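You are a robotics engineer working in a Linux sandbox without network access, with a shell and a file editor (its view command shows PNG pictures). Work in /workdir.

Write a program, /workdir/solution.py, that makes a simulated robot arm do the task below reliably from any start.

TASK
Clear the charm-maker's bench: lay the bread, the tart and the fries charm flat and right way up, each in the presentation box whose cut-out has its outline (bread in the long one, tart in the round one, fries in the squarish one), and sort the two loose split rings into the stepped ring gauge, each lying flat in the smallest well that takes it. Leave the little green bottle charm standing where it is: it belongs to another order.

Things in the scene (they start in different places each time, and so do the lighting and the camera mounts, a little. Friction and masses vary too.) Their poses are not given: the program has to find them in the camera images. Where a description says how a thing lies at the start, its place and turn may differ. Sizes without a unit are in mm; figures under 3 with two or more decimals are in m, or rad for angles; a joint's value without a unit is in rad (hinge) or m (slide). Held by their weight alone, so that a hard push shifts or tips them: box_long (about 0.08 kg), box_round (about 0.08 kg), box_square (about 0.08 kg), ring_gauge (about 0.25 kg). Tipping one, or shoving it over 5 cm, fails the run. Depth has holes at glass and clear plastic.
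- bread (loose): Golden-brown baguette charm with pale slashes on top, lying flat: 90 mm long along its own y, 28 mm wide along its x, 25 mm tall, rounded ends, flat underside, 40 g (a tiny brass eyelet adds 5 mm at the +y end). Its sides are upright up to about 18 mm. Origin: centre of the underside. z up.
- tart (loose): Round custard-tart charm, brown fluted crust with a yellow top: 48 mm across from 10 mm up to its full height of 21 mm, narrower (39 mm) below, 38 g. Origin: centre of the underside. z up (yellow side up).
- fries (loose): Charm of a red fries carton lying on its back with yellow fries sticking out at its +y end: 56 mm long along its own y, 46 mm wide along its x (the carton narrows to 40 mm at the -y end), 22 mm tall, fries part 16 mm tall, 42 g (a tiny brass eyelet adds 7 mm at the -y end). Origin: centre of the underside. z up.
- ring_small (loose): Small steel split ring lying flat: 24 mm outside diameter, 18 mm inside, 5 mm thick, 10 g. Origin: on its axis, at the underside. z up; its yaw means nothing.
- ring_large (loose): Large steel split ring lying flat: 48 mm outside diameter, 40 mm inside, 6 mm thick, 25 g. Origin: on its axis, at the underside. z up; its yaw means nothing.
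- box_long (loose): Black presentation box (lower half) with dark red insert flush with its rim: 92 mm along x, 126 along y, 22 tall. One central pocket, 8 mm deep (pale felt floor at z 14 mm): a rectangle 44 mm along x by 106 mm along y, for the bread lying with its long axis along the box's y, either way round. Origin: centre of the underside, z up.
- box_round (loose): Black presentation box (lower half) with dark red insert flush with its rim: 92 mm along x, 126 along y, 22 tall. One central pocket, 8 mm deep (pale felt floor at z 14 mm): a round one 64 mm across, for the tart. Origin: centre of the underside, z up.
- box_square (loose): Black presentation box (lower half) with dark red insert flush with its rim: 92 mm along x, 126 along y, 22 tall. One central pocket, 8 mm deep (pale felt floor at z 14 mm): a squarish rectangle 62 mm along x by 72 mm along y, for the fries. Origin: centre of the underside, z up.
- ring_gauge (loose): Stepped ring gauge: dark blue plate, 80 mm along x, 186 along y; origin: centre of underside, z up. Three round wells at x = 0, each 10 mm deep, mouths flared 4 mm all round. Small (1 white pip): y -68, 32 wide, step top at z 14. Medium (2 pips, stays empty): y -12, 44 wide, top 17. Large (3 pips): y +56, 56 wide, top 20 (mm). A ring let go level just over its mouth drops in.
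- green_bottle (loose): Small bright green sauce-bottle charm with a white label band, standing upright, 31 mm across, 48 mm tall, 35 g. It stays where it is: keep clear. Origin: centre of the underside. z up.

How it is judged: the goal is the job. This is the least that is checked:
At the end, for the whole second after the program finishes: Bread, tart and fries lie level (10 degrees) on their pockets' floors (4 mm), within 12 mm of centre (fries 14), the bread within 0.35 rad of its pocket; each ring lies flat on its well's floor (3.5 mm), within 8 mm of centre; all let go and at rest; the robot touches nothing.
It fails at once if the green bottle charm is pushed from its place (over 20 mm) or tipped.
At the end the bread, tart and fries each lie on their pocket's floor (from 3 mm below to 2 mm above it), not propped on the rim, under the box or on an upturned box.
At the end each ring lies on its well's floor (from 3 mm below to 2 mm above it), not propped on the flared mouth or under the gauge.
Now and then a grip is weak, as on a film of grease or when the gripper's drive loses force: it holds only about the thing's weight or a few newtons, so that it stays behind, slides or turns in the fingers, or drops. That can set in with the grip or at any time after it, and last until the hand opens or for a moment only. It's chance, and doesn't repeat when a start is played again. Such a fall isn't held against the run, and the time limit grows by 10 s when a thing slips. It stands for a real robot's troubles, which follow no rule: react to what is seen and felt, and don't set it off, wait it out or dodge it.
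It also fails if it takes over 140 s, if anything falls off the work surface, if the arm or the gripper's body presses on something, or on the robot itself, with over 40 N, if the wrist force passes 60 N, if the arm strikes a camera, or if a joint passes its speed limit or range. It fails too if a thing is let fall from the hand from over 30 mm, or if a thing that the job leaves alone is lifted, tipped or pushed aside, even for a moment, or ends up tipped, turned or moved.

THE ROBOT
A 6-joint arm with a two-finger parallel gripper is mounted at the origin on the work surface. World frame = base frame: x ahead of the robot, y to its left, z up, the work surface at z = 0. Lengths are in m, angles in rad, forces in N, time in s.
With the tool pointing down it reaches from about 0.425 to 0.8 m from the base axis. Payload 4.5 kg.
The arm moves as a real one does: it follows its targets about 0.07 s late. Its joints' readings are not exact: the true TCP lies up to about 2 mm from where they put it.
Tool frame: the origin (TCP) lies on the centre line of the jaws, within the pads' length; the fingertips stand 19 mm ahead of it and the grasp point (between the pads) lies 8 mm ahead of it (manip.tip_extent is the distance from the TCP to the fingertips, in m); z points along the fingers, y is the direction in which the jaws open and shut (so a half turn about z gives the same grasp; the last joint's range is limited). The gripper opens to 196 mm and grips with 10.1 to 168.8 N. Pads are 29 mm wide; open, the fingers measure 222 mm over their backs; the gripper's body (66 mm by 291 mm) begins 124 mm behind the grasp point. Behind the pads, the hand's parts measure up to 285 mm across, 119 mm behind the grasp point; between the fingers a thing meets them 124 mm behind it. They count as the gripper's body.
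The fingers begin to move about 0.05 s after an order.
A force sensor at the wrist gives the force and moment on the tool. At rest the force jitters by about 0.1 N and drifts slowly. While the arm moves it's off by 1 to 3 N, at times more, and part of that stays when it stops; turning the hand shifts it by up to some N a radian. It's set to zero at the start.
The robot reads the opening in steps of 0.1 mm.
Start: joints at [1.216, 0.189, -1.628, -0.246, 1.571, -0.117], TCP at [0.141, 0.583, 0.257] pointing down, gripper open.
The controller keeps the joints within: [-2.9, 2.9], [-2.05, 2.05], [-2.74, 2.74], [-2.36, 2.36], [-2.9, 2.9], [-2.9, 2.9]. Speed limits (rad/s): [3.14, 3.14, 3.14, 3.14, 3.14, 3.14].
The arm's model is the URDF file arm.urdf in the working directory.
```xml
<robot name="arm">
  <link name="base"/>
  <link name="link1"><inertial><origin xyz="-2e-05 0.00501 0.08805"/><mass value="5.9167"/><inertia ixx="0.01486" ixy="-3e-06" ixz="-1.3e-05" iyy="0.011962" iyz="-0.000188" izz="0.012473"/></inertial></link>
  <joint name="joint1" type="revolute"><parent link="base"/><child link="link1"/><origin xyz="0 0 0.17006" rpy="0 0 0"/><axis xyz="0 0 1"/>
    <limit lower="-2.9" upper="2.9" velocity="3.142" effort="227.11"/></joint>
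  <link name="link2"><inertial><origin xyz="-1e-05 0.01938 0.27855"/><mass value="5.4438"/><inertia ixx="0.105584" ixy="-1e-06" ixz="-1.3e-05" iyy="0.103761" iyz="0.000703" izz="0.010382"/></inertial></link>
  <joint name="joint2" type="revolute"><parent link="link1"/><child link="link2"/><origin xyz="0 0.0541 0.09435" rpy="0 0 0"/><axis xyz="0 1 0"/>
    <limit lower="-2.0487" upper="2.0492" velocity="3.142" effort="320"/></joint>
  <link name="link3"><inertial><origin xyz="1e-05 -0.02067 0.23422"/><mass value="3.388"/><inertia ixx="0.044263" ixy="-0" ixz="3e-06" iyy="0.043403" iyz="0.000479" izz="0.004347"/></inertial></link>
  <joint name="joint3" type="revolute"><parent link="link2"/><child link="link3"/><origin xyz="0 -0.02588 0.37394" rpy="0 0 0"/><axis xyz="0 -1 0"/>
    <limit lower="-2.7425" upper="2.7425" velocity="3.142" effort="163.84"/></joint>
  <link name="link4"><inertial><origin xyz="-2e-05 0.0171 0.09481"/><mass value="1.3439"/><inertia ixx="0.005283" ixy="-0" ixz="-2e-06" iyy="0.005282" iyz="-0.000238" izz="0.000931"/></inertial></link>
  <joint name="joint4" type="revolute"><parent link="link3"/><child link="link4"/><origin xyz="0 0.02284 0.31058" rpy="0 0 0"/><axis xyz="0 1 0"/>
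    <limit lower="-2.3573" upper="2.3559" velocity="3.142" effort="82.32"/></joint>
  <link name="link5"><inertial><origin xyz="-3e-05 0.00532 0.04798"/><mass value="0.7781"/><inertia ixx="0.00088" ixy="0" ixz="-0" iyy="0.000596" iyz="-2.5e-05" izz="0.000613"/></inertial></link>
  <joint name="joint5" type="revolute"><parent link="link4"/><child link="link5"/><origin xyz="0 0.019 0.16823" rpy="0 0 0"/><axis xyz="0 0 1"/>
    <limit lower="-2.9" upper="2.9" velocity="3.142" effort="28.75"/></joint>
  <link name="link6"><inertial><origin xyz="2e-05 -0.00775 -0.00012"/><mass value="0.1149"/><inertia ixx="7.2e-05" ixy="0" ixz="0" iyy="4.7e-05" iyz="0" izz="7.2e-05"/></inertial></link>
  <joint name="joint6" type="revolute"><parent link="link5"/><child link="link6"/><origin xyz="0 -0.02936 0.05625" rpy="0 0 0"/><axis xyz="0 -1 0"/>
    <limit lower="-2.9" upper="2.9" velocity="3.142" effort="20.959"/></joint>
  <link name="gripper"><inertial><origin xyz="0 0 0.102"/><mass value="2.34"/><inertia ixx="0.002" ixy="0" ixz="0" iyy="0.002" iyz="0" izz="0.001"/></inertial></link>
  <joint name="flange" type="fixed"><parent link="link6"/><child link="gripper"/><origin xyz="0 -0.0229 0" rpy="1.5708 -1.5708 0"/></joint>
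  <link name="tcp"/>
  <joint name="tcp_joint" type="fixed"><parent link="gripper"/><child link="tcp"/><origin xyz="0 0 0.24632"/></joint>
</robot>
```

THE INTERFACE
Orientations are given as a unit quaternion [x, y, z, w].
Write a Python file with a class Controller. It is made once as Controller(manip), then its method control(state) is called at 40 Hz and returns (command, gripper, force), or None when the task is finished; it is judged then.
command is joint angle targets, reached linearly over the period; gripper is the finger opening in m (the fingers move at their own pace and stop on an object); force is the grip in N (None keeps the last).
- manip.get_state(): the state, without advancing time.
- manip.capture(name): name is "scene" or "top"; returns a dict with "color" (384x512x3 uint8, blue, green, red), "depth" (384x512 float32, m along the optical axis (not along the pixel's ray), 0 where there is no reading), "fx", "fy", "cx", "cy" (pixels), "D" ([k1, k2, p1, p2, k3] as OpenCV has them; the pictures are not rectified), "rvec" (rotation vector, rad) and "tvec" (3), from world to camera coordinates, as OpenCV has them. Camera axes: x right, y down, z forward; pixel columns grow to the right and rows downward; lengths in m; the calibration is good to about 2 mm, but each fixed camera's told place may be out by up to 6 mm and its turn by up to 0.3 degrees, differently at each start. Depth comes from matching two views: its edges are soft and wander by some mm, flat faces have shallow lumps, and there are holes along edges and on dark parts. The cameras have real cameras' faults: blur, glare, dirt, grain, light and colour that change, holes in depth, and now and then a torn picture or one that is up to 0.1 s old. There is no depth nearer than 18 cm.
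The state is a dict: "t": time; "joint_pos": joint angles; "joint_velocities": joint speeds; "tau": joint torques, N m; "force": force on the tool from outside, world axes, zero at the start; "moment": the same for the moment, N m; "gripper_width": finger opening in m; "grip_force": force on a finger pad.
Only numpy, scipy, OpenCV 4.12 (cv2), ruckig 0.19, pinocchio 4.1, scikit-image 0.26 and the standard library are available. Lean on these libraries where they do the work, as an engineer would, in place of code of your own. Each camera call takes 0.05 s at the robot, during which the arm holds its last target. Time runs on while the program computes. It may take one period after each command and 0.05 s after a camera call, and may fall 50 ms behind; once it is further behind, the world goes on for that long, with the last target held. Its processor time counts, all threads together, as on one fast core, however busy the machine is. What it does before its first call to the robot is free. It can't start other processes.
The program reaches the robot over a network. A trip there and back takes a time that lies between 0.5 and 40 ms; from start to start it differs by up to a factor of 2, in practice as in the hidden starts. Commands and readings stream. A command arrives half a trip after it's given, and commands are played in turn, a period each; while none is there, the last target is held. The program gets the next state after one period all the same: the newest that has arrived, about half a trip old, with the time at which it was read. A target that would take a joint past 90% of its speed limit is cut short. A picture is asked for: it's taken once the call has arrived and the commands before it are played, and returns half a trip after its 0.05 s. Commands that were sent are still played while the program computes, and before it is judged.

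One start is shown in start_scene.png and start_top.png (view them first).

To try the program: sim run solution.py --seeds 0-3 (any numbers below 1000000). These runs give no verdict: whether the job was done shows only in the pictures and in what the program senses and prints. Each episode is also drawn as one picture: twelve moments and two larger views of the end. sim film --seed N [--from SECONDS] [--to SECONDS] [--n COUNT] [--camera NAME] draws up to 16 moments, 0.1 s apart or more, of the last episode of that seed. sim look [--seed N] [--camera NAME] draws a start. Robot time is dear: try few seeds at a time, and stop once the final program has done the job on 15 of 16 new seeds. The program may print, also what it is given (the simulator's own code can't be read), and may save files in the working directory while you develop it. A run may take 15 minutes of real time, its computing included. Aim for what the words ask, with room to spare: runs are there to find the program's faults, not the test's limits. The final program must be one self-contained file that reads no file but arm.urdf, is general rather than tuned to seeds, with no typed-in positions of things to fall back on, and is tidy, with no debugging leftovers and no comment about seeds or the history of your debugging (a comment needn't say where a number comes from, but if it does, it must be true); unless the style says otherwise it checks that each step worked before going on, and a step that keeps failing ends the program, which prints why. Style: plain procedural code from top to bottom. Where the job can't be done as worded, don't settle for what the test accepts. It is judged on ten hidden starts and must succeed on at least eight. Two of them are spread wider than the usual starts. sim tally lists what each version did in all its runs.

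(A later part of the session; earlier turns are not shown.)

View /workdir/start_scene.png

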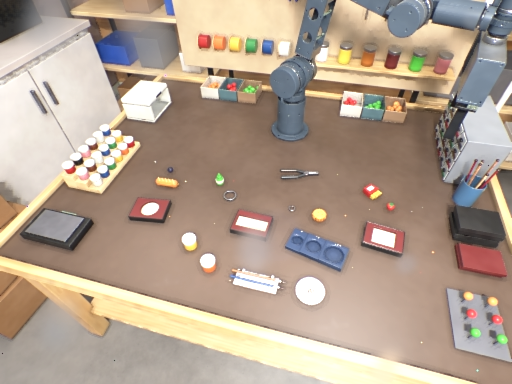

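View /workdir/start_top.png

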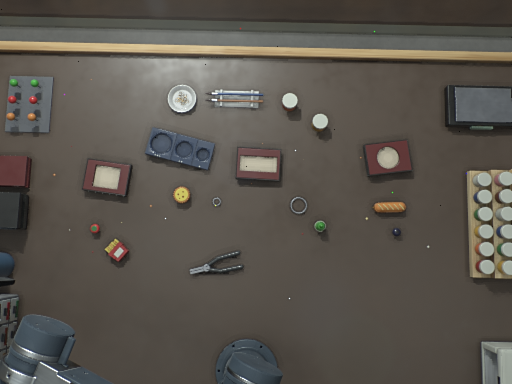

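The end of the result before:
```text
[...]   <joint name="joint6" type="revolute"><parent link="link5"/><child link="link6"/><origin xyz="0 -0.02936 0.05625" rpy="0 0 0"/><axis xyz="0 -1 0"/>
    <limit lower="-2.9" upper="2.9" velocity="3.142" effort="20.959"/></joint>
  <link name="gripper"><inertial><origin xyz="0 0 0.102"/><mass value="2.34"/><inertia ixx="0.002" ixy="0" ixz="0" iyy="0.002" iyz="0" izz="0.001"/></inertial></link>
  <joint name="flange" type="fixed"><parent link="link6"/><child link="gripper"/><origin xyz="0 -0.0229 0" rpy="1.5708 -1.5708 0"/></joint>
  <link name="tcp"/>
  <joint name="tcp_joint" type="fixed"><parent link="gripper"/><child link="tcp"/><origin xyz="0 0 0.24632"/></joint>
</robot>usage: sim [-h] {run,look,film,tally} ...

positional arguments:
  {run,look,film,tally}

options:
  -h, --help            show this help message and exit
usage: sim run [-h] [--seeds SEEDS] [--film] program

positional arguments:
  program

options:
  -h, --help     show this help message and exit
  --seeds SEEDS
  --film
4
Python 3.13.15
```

```bash
cd /workdir; sim look --help; sim film --help; sim tally; ls pics; 
cat > grab.py <<'E'
import numpy as np, pickle, os, time
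class Controller:
    def __init__(s, m):
        s.m=m
        print([a for a in dir(m) if not a.startswith('_')], m.tip_extent)
    def control(s, st):
        out={'state':st,'top':[], 'scene':[]}
        for i in range(6):
            for n in ('top','scene'):
                out[n].append(s.m.capture(n))
        print(st, s.m.get_state()['t'])
        c=out['top'][0]
        os.makedirs('data',exist_ok=True)
        fn='data/g_%d.pkl'%len(os.listdir('data'))
        fn='data/g_%.6f.pkl'%abs(float(np.ravel(c['tvec'])[0]))
        print(fn)
        pickle.dump(out,open(fn,'wb'))
        for n in ('top','scene'):
            print({k:v for k,v in out[n][0].items() if k not in('color','depth')})
        return None
E
time sim run grab.py --seeds 0-3
```

```text
usage: sim look [-h] [--seed SEED] [--camera CAMERA]

options:
  -h, --help       show this help message and exit
  --seed SEED
  --camera CAMERA
usage: sim film [-h] [--seed SEED] [--from START] [--to STOP] [--n N]
                [--camera CAMERA]

options:
  -h, --help       show this help message and exit
  --seed SEED
  --from START
  --to STOP
  --n N
  --camera CAMERA
no runs yet
seed 0: ran (1.96 s)
  peaks (forces smoothed over 0.04 s; joint_speed as a share of its limit): {'wrist_N': 0.04, 'joint_speed': 0.0}
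  printed:
    ['PlanningError', 'capture', 'get_state', 'tip_extent'] 0.019
    {'t': 0.0, 'joint_pos': array([ 1.21599841,  0.18888127, -1.62876924, -0.24562059,  1.57080281,
           -0.11700466]), 'joint_velocities': array([ 0.00041171, -0.00099278, -0.00079352,  0.00051239, -0.00108172,
           -0.00047191]), 'tau': array([ 4.60443161e-03, -4.28897040e+01,  2.92250770e+01, -8.20688178e+00,
           -2.32562600e-02,  2.96837260e-03]), 'force': array([0., 0., 0.]), 'moment': array([-4.26964389e-05, -6.00752536e-04,  3.63401457e-04]), 'grip_force': 0.0, 'gripper_width': 0.19653099999999998} 0.6583
    data/g_0.016209.pkl
    {'fx': 488.384, 'fy': 488.15999999999997, 'cx': 255.15866666666668, 'cy': 190.46533333333335, 'D': array([0., 0., 0., 0., 0.]), 'rvec': array([ 2.14290733, -2.15847466,  0.15057633]), 'tvec': array([-0.01620852,  0.48951035,  1.32486866])}
    {'fx': 312.56, 'fy': 312.12, 'cx': 259.212, 'cy': 193.892, 'D': array([-0.05513,  0.06234, -0.00062,  0.00087, -0.02063]), 'rvec': array([ 1.55017885,  2.11301013, -0.76100815]), 'tvec': array([ 0.1446542 , -0.32727408,  1.42384139])}
seed 1: ran (1.97 s)
  peaks (forces smoothed over 0.04 s; joint_speed as a share of its limit): {'wrist_N': 0.04, 'joint_speed': 0.0}
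  printed:
    ['PlanningError', 'capture', 'get_state', 'tip_extent'] 0.019
    {'t': 0.0, 'joint_pos': array([ 1.21600048,  0.18888317, -1.62877213, -0.24562265,  1.57080339,
           -0.11699919]), 'joint_velocities': array([-0.00016373, -0.00058714, -0.00067079,  0.00082409,  0.00051955,
            0.00025416]), 'tau': array([ 6.20204525e-03, -4.28993648e+01,  2.92287233e+01, -8.20578768e+00,
           -1.51151764e-02,  6.88208910e-03]), 'force': array([0., 0., 0.]), 'moment': array([0.00696306, 0.00464177, 0.00262376]), 'grip_force': 0.0, 'gripper_width': 0.19653099999999998} 0.675
    data/g_0.005724.pkl
    {'fx': 488.384, 'fy': 488.15999999999997, 'cx': 255.15866666666668, 'cy': 190.46533333333335, 'D': array([0., 0., 0., 0., 0.]), 'rvec': array([ 2.12268413, -2.16623499,  0.15308515]), 'tvec': array([0.00572376, 0.48492533, 1.34462028])}
    {'fx': 312.56, 'fy': 312.12, 'cx': 259.212, 'cy': 193.892, 'D': array([-0.05513,  0.06234, -0.00062,  0.00087, -0.02063]), 'rvec': array([ 1.58235087,  2.0649437 , -0.75881535]), 'tvec': array([ 0.11773858, -0.33574585,  1.40030614])}
seed 2: ran (1.97 s)
  peaks (forces smoothed over 0.04 s; joint_speed as a share of its limit): {'wrist_N': 0.04, 'joint_speed': 0.0}
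  printed:
    ['PlanningError', 'capture', 'get_state', 'tip_extent'] 0.019
    {'t': 0.0, 'joint_pos': array([ 1.21600327,  0.18888324, -1.6287708 , -0.24562078,  1.57080114,
           -0.11699753]), 'joint_velocities': array([-0.0002675 , -0.00110668,  0.00056897,  0.00115895,  0.00011634,
           -0.00108378]), 'tau': array([ 4.63089774e-03, -4.29058589e+01,  2.92247891e+01, -8.20702864e+00,
           -2.25877678e-02, -5.28540660e-03]), 'force': array([0., 0., 0.]), 'moment': array([-0.00010689,  0.00101158,  0.00076283]), 'grip_force': 0.0, 'gripper_width': 0.19653099999999998} 0.6667
    data/g_0.025725.pkl
    {'fx': 488.384, 'fy': 488.15999999999997, 'cx': 255.15866666666668, 'cy': 190.46533333333335, 'D': array([0., 0., 0., 0., 0.]), 'rvec': array([ 2.17504232, -2.1402341 ,  0.17727747]), 'tvec': array([-0.02572468,  0.49244434,  1.34968596])}
    {'fx': 312.56, 'fy': 312.12, 'cx': 259.212, 'cy': 193.892, 'D': array([-0.05513,  0.06234, -0.00062,  0.00087, -0.02063]), 'rvec': array([ 1.55946297,  2.10882216, -0.790748  ]), 'tvec': array([ 0.16324094, -0.33906038,  1.4270401 ])}
seed 3: ran (1.97 s)
  peaks (forces smoothed over 0.04 s; joint_speed as a share of its limit): {'wrist_N': 0.04, 'joint_speed': 0.0}
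  printed:
    ['PlanningError', 'capture', 'get_state', 'tip_extent'] 0.019
    {'t': 0.0, 'joint_pos': array([ 1.21600126,  0.18888287, -1.62877286, -0.24562102,  1.57080618,
           -0.11700028]), 'joint_velocities': array([-0.00040454, -0.00031806,  0.00013087,  0.0013246 , -0.00055226,
           -0.00088837]), 'tau': array([-1.53524082e-03, -4.29167696e+01,  2.92231294e+01, -8.19876332e+00,
           -1.91112440e-02, -1.03503567e-03]), 'force': array([0., 0., 0.]), 'moment': array([-0.00548163,  0.00085857,  0.00417879]), 'grip_force': 0.0, 'gripper_width': 0.19653099999999998} 0.6667
    data/g_0.005596.pkl
    {'fx': 488.384, 'fy': 488.15999999999997, 'cx': 255.15866666666668, 'cy': 190.46533333333335, 'D': array([0., 0., 0., 0., 0.]), 'rvec': array([ 2.18303043, -2.13345091,  0.11828177]), 'tvec': array([-0.00559581,  0.47029429,  1.36160878])}
    {'fx': 312.56, 'fy': 312.12, 'cx': 259.212, 'cy': 193.892, 'D': array([-0.05513,  0.06234, -0.00062,  0.00087, -0.02063]), 'rvec': array([ 1.56515488,  2.10132556, -0.77556474]), 'tvec': array([ 0.15875099, -0.34059559,  1.42513842])}
4 run

real	0m14.481s
user	0m0.060s
sys	0m0.008s
```

```bash
cd /workdir; ls pics; i=0; for f in 0.016209 0.005724 0.025725 0.005596; do mv data/g_$f.pkl data/s$i.pkl; i=$((i+1)); done
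cat > view.py <<'E'
import pickle,sys,cv2,numpy as np
def pts(c,d):
    R=cv2.Rodrigues(np.array(c['rvec'],float))[0]; t=np.ravel(c['tvec'])
    K=np.array([[c['fx'],0,c['cx']],[0,c['fy'],c['cy']],[0,0,1]])
    u,v=np.meshgrid(np.arange(512),np.arange(384))
    n=cv2.undistortPoints(np.stack([u,v],-1).reshape(-1,1,2).astype(float),K,np.array(c['D'])).reshape(384,512,2)
    P=np.dstack([n*d[...,None],d])
    return (P-t)@R
if __name__=='__main__':
  for s in sys.argv[1:]:
    o=pickle.load(open(f'data/s{s}.pkl','rb'))
    c=o['top'][0]
    col=np.median([x['color'] for x in o['top']],0).astype(np.uint8)
    D=np.array([x['depth'] for x in o['top']]); D[D==0]=np.nan
    d=np.nanmedian(D,0); P=pts(c,d)
    z=np.clip((P[...,2]+.01)/.05,0,1); zi=cv2.applyColorMap((np.nan_to_num(z)*255).astype(np.uint8),cv2.COLORMAP_TURBO); zi[np.isnan(z)]=0
    im=np.vstack([col[70:300,30:480],zi[70:300,30:480]])
    cv2.imwrite(f'v{s}.png',cv2.resize(im,None,fx=3.5,fy=3.5,interpolation=cv2.INTER_CUBIC))
    R=cv2.Rodrigues(np.array(c['rvec'],float))[0]; print(-R.T@c['tvec'])
    c=o['scene'][0];R=cv2.Rodrigues(np.array(c['rvec'],float))[0]; print(-R.T@c['tvec'])
E
python3 view.py 0 1 2 3 2>/dev/null
```

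View /workdir/v0.png

View /workdir/v1.png

```text
[ 0.30243925 -0.01667587  1.37964216]
[1.15662306 0.2027701  0.88117243]
[ 0.28493323 -0.00610332  1.40070155]
[1.15941648 0.18135633 0.84279786]
[0.29636263 0.01085199 1.40601096]
[1.17593138 0.20892702 0.86694169]
[ 0.30939234 -0.00594627  1.40692129]
[1.17515521 0.19348628 0.86821658]
```

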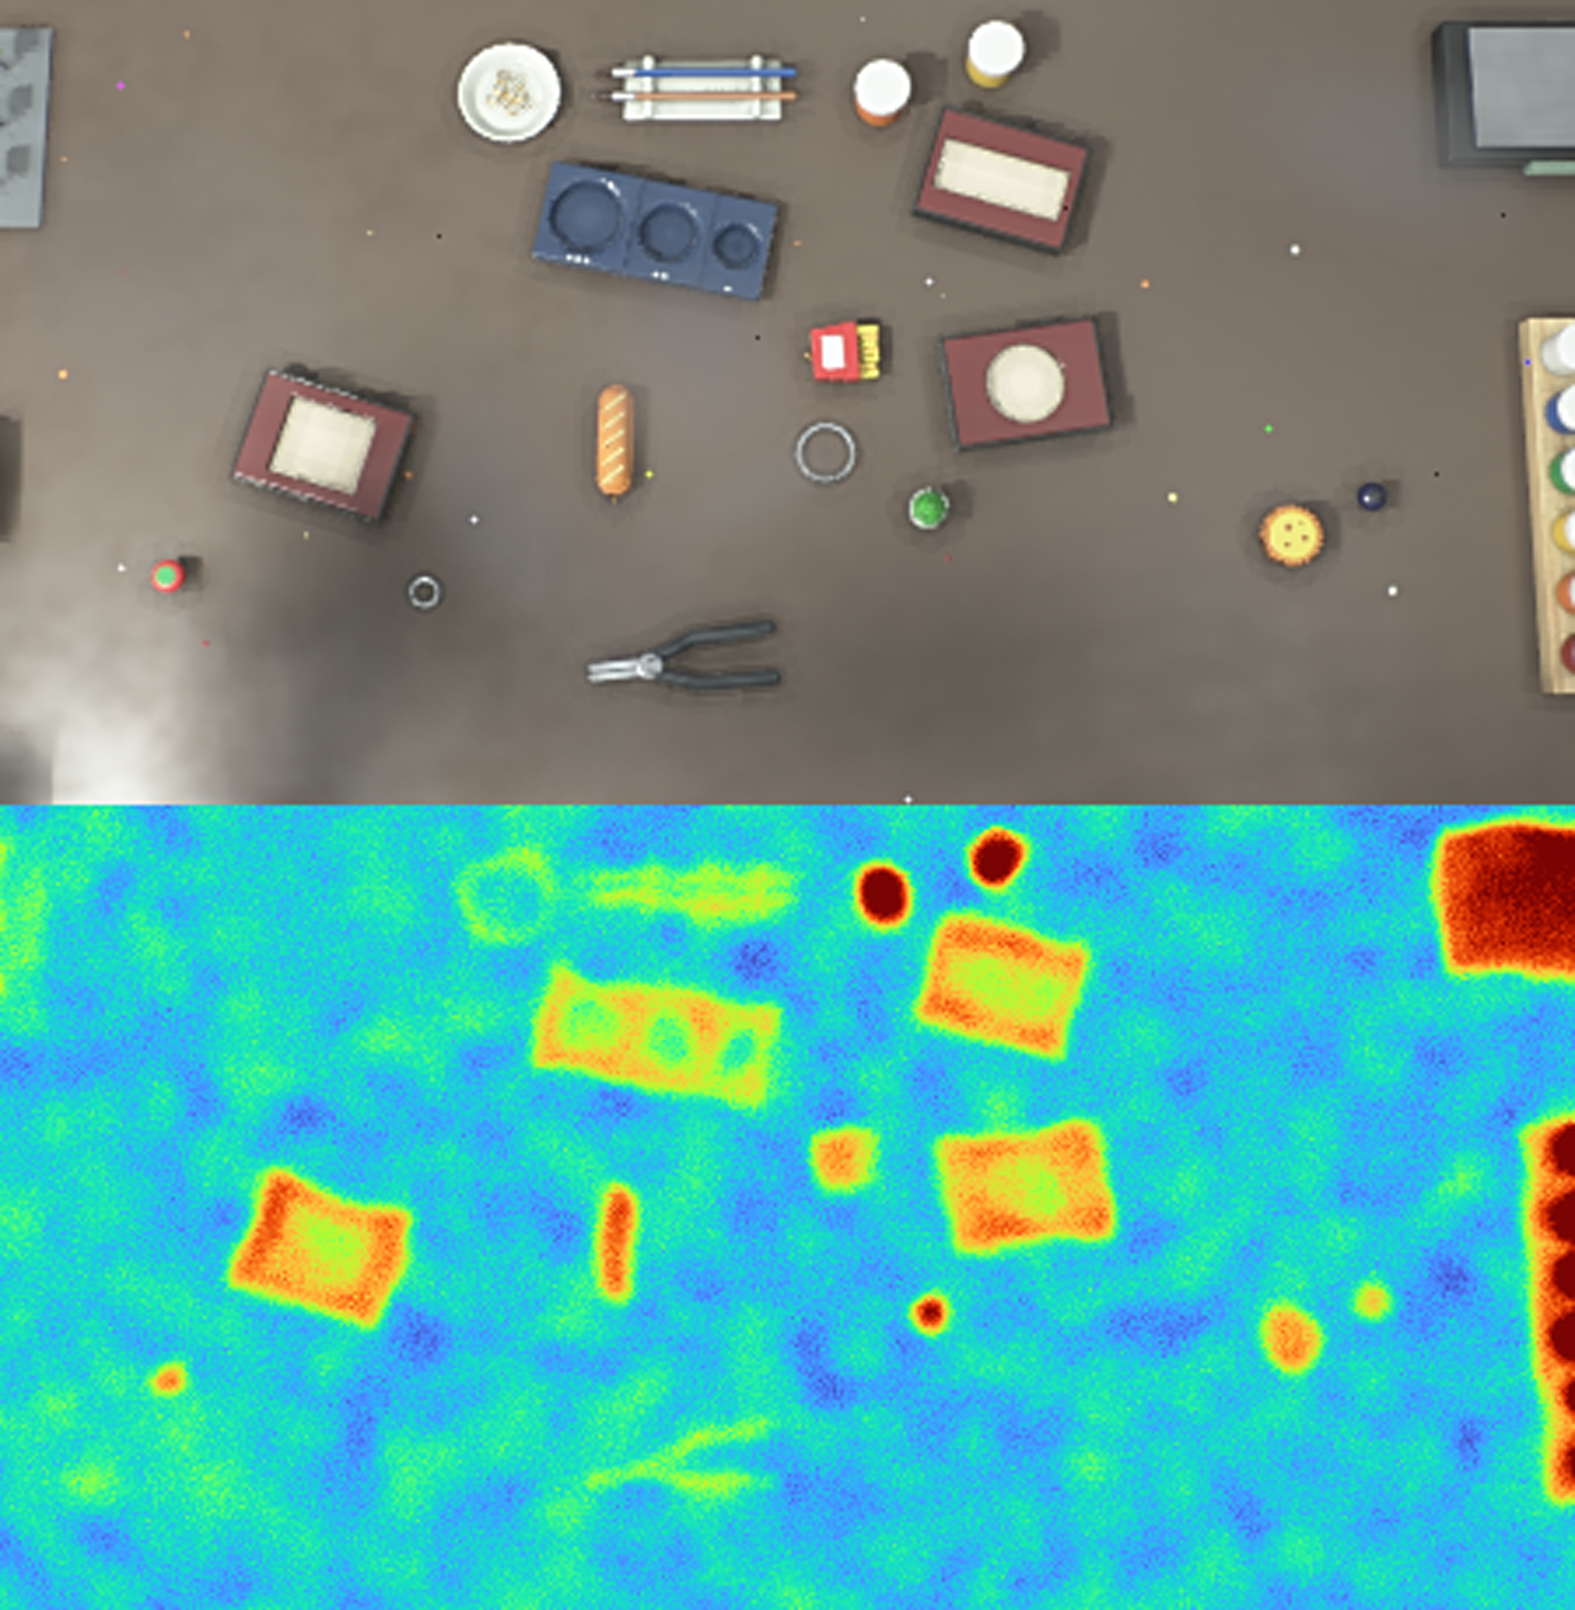

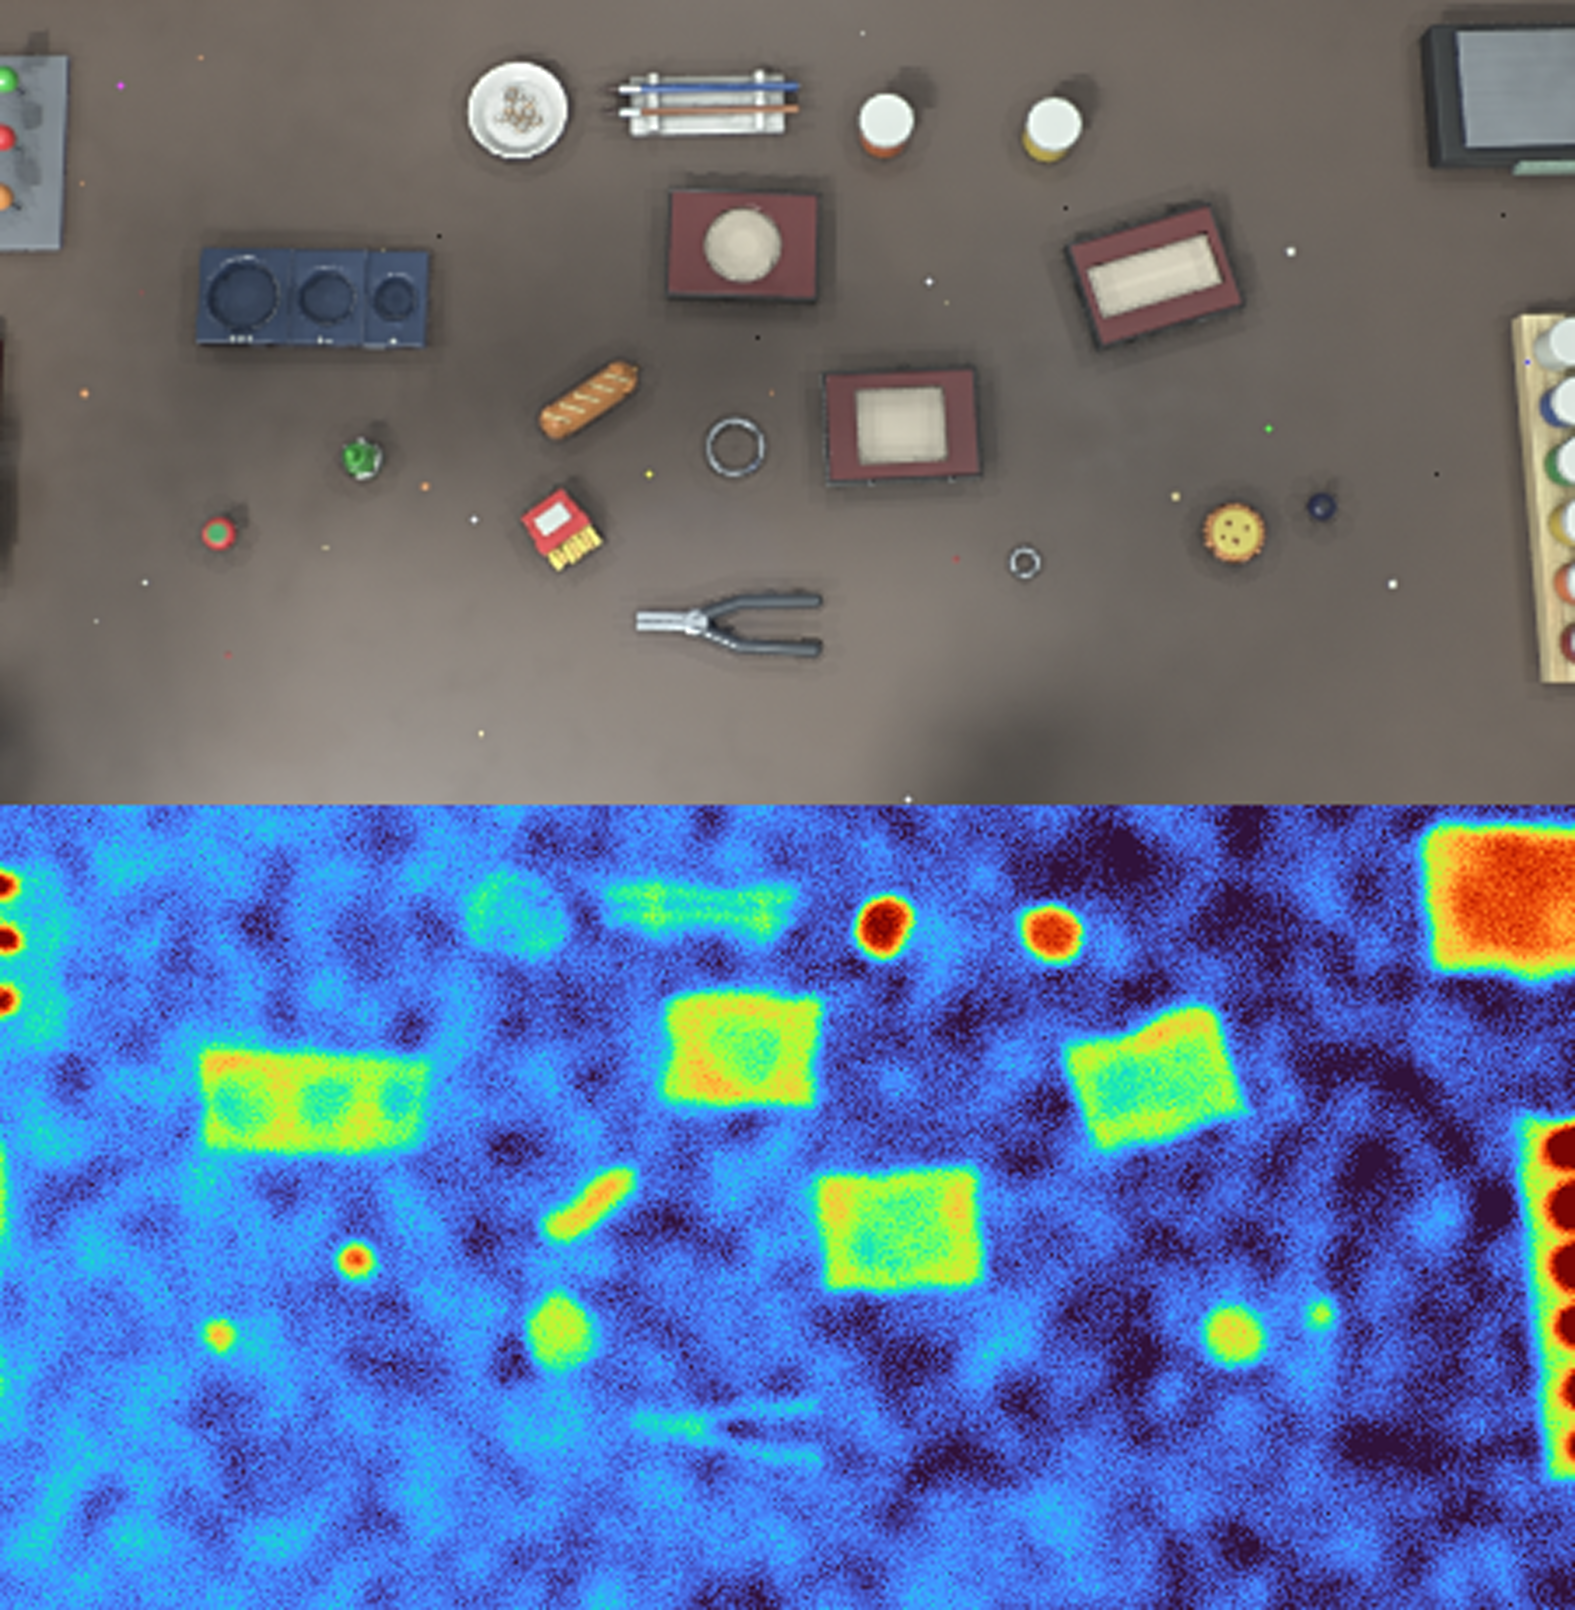

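```bash
cd /workdir; cat > grab.py <<'E'
import numpy as np, pickle, os, time
class Controller:
    def __init__(s, m):
        s.m=m
    def control(s, st):
        out={'state':st,'top':[s.m.capture('top') for i in range(6)], 'scene':[s.m.capture('scene')]}
        fn='data/g_%.6f.pkl'%abs(float(np.ravel(out['top'][0]['tvec'])[0]))
        print('FILE',fn)
        pickle.dump(out,open(fn,'wb'))
        return None
E
sim run grab.py --seeds 4-15 | awk '/^seed/{s=$2; sub(":","",s)} /FILE/{print "mv "$2" data/s"s".pkl"}' | sh; ls data
cat > mont.py <<'E'
import pickle,cv2,numpy as np
ims=[]
for s in range(2,14):
    o=pickle.load(open(f'data/s{s}.pkl','rb'))
    ims.append(o['top'][0]['color'][50:384])
cv2.imwrite('m.png',np.vstack([np.hstack(ims[i:i+3]) for i in range(0,12,3)]))
E
python3 mont.py
```

View /workdir/m.png

```text
s0.pkl
s1.pkl
s10.pkl
s11.pkl
s12.pkl
s13.pkl
s14.pkl
s15.pkl
s2.pkl
s3.pkl
s4.pkl
s5.pkl
s6.pkl
s7.pkl
s8.pkl
s9.pkl
```

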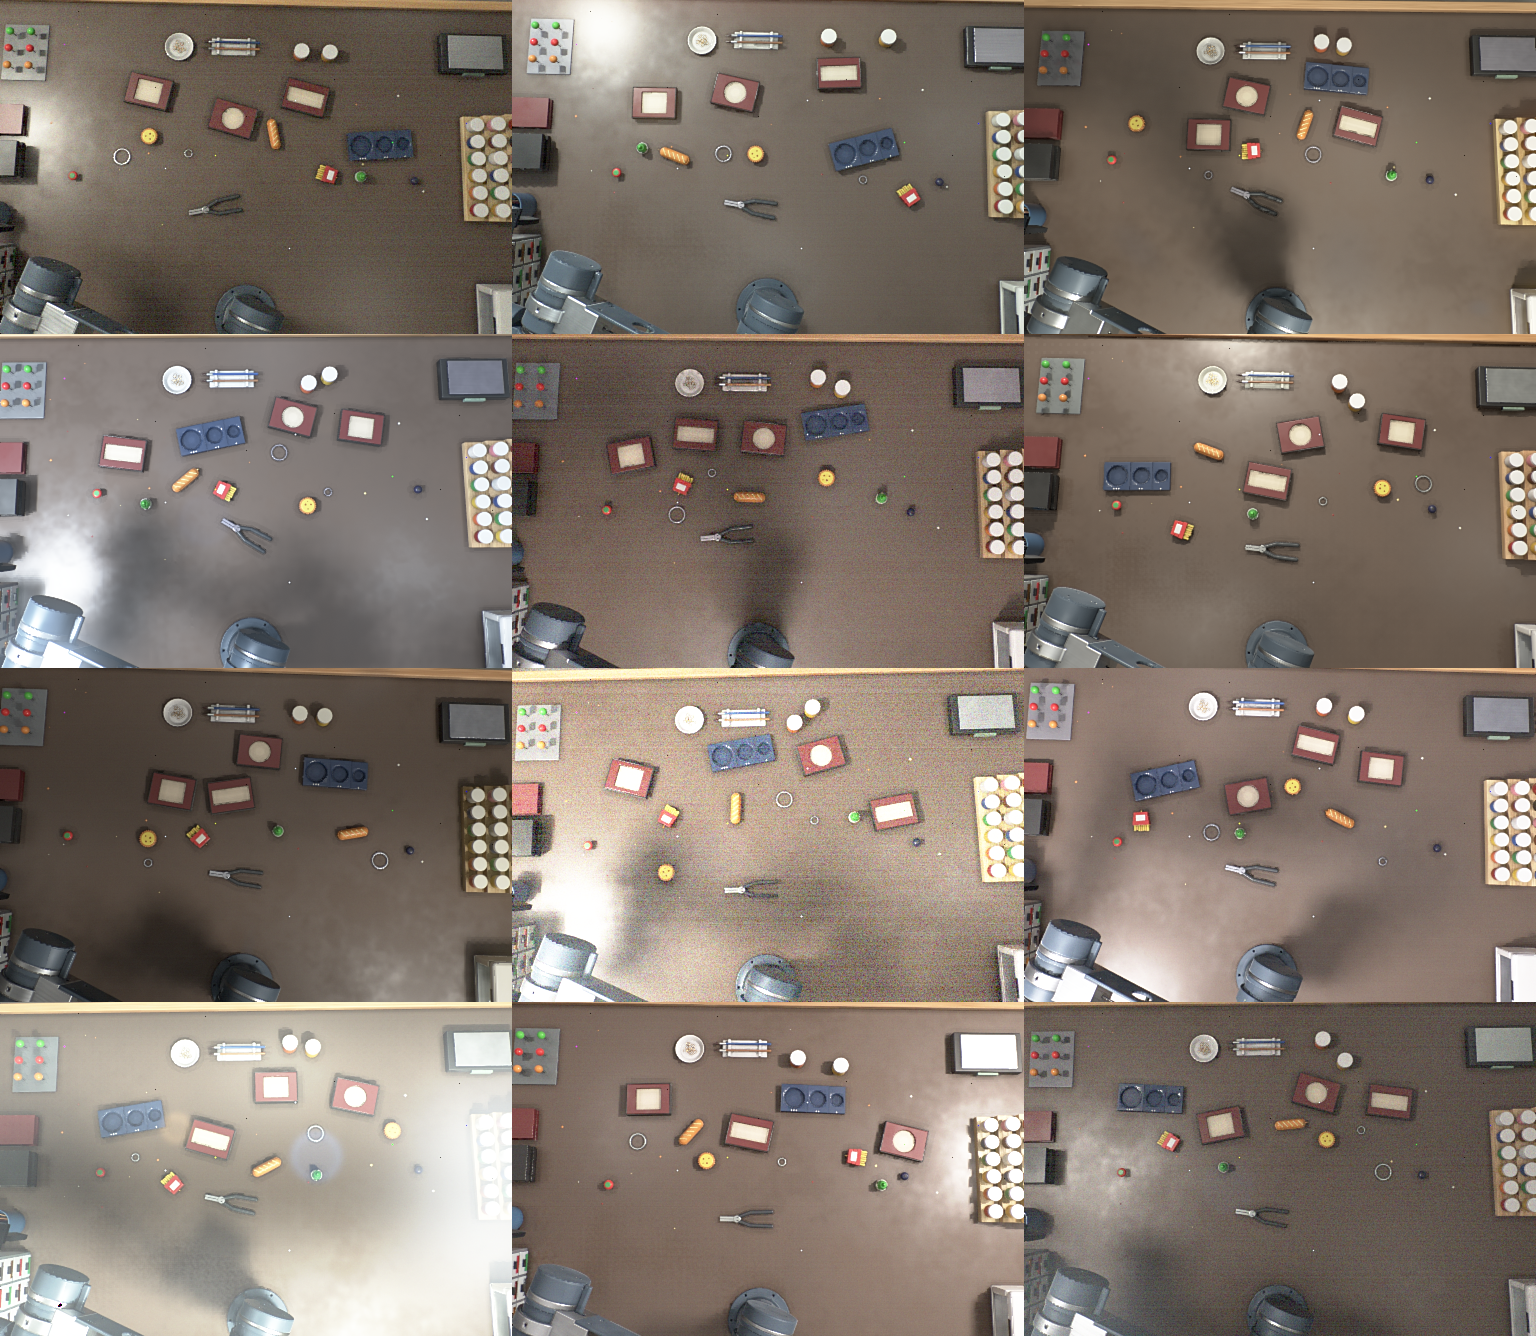

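```bash
cd /workdir; cat > z.py <<'E'
import pickle,cv2,numpy as np,warnings
warnings.simplefilter('ignore')
from view import pts
ims=[]
for s in (9,11,13):
    o=pickle.load(open(f'data/s{s}.pkl','rb'))
    col=np.mean([x['color'] for x in o['top']],0).astype(np.uint8)
    ims.append(cv2.resize(col[100:265,70:440],None,fx=4,fy=4,interpolation=cv2.INTER_CUBIC))
cv2.imwrite('m.png',np.vstack(ims))
for s in range(16):
    o=pickle.load(open(f'data/s{s}.pkl','rb'))
    c=o['top'][0]
    C=np.array([x['color'] for x in o['top']],float)
    D=np.array([x['depth'] for x in o['top']]); h=(D==0).mean(); D[D==0]=np.nan
    P=pts(c,np.nanmedian(D,0))[80:300,60:450].reshape(-1,3); P=P[np.isfinite(P[:,2])]
    k=np.ones(len(P),bool)
    for i in range(5):
        A=np.c_[P[:,0]-.6,P[:,1],np.ones(len(P))]; w=np.linalg.lstsq(A[k],P[k,2],rcond=None)[0]; r=P[:,2]-A@w; k=abs(r)<.006
    print(s,C.mean((1,2,3)).round(1),'noise',C.std(0).mean().round(1),'holes',h.round(3),'dn',np.nanmedian(np.nanstd(D,0)).round(4),'plane',w.round(4),r[k].std().round(4))
E
python3 z.py
```

View /workdir/m.png

```text
0 [120.6 125.6 123.8 123.8 123.8 123.8] noise 1.5 holes 0.026 dn 0.0029 plane [-0.0001  0.0014  0.0042] 0.0024
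1 [113.  113.  110.3 117.9 116.8 113. ] noise 2.6 holes 0.027 dn 0.0031 plane [-0.0014  0.0051 -0.004 ] 0.0025
2 [95.2 94.5 96.8 99.7 96.8 92.9] noise 5.3 holes 0.029 dn 0.003 plane [0.0039 0.0002 0.0058] 0.0025
3 [116.5 116.5 118.1 116.5 116.4 115.2] noise 1.7 holes 0.03 dn 0.003 plane [-0.0014 -0.0037  0.0044] 0.0024
4 [ 99.1 100.2 100.4 100.8 103.6 100.8] noise 3.4 holes 0.029 dn 0.003 plane [-0.0016 -0.0003  0.0029] 0.0024
5 [133.1 130.3 129.  132.1 130.3 130.1] noise 1.4 holes 0.027 dn 0.003 plane [-0.0002  0.0004 -0.009 ] 0.0024
6 [95.6 95.3 98.2 97.8 97.2 95.5] noise 6.5 holes 0.027 dn 0.003 plane [ 0.0002 -0.0043  0.0055] 0.0024
7 [112.8 112.8 112.5 109.3 112.5 113.9] noise 1.5 holes 0.029 dn 0.003 plane [ 0.0035 -0.0011 -0.002 ] 0.0023
8 [73.7 73.5 74.3 73.2 74.7 73.3] noise 3.7 holes 0.029 dn 0.003 plane [-0.0006  0.001   0.0054] 0.0024
9 [167.4 168.1 167.7 168.1 168.1 163. ] noise 10.0 holes 0.028 dn 0.003 plane [ 0.0011 -0.0005  0.0073] 0.0024
10 [129.9 123.8 125.7 128.9 130.  126.5] noise 2.9 holes 0.029 dn 0.003 plane [-0.0012  0.0044  0.002 ] 0.0024
11 [180.9 182.3 178.8 181.3 174.6 182.7] noise 16.5 holes 0.028 dn 0.0031 plane [-0.0034 -0.0008  0.0009] 0.0024
12 [133.1 135.  133.1 133.1 129.3 136.5] noise 2.8 holes 0.027 dn 0.003 plane [ 0.0023  0.0028 -0.0035] 0.0025
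13 [98.3 98.4 98.4 98.4 98.5 96.6] noise 4.7 holes 0.028 dn 0.003 plane [0.0043 0.     0.0077] 0.0024
14 [107.2 111.5 104.8 109.3 108.6 107.8] noise 10.0 holes 0.028 dn 0.003 plane [ 0.     -0.0005  0.0017] 0.0024
15 [112.1 112.1 110.8 112.1 112.1 111.6] noise 1.2 holes 0.031 dn 0.003 plane [-0.0028  0.0023 -0.0068] 0.0024
```

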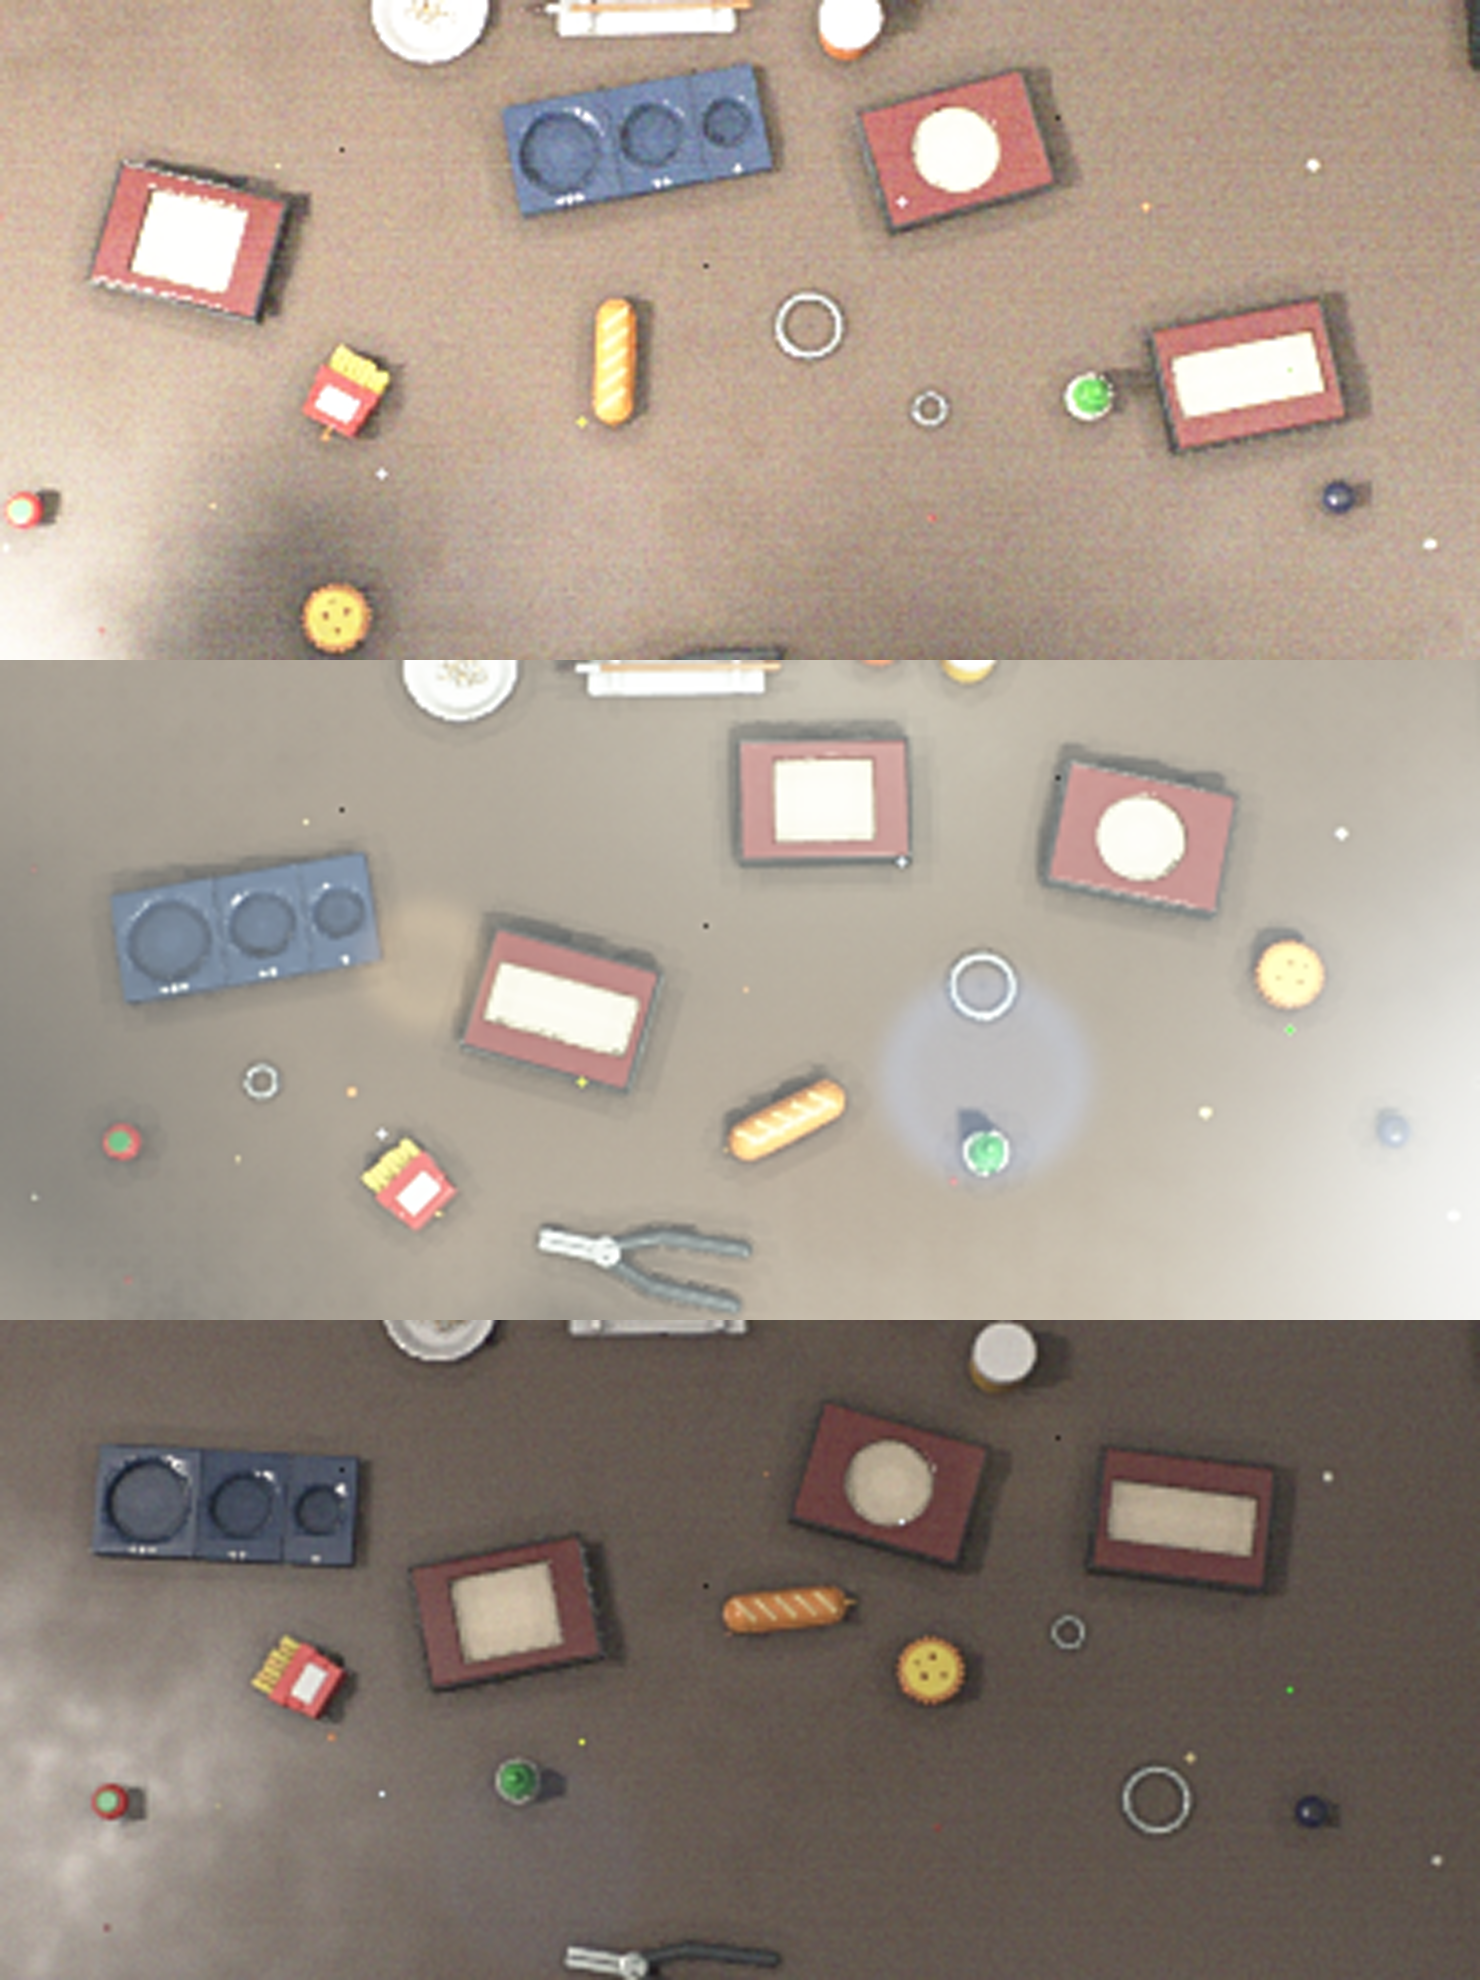

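```bash
cd /workdir; cat > z.py <<'E'
import pickle,cv2,numpy as np,warnings
warnings.simplefilter('ignore')
from view import pts
o=pickle.load(open(f'data/s0.pkl','rb'))
col=np.mean([x['color'] for x in o['top']],0).astype(np.uint8)
a=cv2.resize(col[105:225,175:355],None,fx=8,fy=8,interpolation=cv2.INTER_CUBIC)
sc=o['scene'][0]['color']
b=cv2.resize(sc[0:240,332:512],None,fx=4,fy=4,interpolation=cv2.INTER_CUBIC)
cv2.imwrite('m.png',np.hstack([a,b]))
for n,(u,v) in dict(table=(900,700),red=(1085,345),felt=(1025,385),blue=(700,280),well=(585,215),bread=(604,450),tart=(1290,518),crust=(1263,535),fr=(850,335),fy=(868,350),lab=(832,352),ring=(826,424),green=(928,508)).items():
    print(n,col[int(v/3.5)+70,int(u/3.5)+30])
c=o['scene'][0]; P=pts(c,c['depth']); P=P[c['depth']>0]
for x in np.arange(0.1,.9,.1):
    print('%.1f'%x,[ '%3d'%(1000*np.max(P[(abs(P[:,0]-x)<.05)&(abs(P[:,1]-y)<.05)&(P[:,2]<.235),2],initial=0)) for y in np.arange(-.7,.81,.1)])
E
python3 z.py
```

View /workdir/m.png

```text
table [ 87  96 102]
red [ 91  93 142]
felt [222 238 242]
blue [125 103  90]
well [136 108  91]
bread [120 196 250]
tart [137 240 243]
crust [ 98 139 189]
fr [ 99  99 238]
fy [130 231 252]
lab [251 252 250]
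ring [191 191 185]
green [ 89 194 100]
0.1 ['120', '121', ' 14', ' 11', ' 13', ' 16', '231', '234', ' 16', ' 15', ' 15', ' 14', ' 13', '232', '233', '213']
0.2 [' 59', ' 10', ' 14', ' 11', ' 16', ' 12', ' 11', ' 13', ' 15', ' 12', ' 14', ' 15', ' 15', '234', '213', '213']
0.3 ['105', ' 62', '  9', ' 10', ' 12', ' 12', ' 13', ' 19', ' 15', ' 16', ' 15', ' 13', ' 23', ' 32', '179', ' 51']
0.4 ['110', ' 64', ' 18', ' 27', ' 11', ' 15', ' 36', ' 14', ' 29', ' 13', ' 31', ' 28', ' 30', ' 84', ' 84', ' 80']
0.5 ['108', ' 62', ' 13', ' 11', ' 30', ' 30', ' 32', ' 27', ' 34', ' 13', ' 33', ' 34', ' 12', ' 81', ' 83', ' 78']
0.6 ['104', ' 32', ' 11', '  9', ' 26', ' 29', ' 30', ' 23', ' 27', ' 25', ' 10', ' 12', ' 10', ' 32', ' 35', ' 33']
0.7 [' 43', ' 42', '  9', '  8', ' 26', ' 28', ' 47', ' 22', ' 25', ' 26', ' 11', ' 11', ' 12', ' 60', ' 62', ' 13']
0.8 [' 41', ' 42', '  7', '  7', ' 10', ' 46', ' 49', ' 23', ' 24', ' 17', ' 12', ' 12', ' 12', ' 59', ' 58', ' 12']
```

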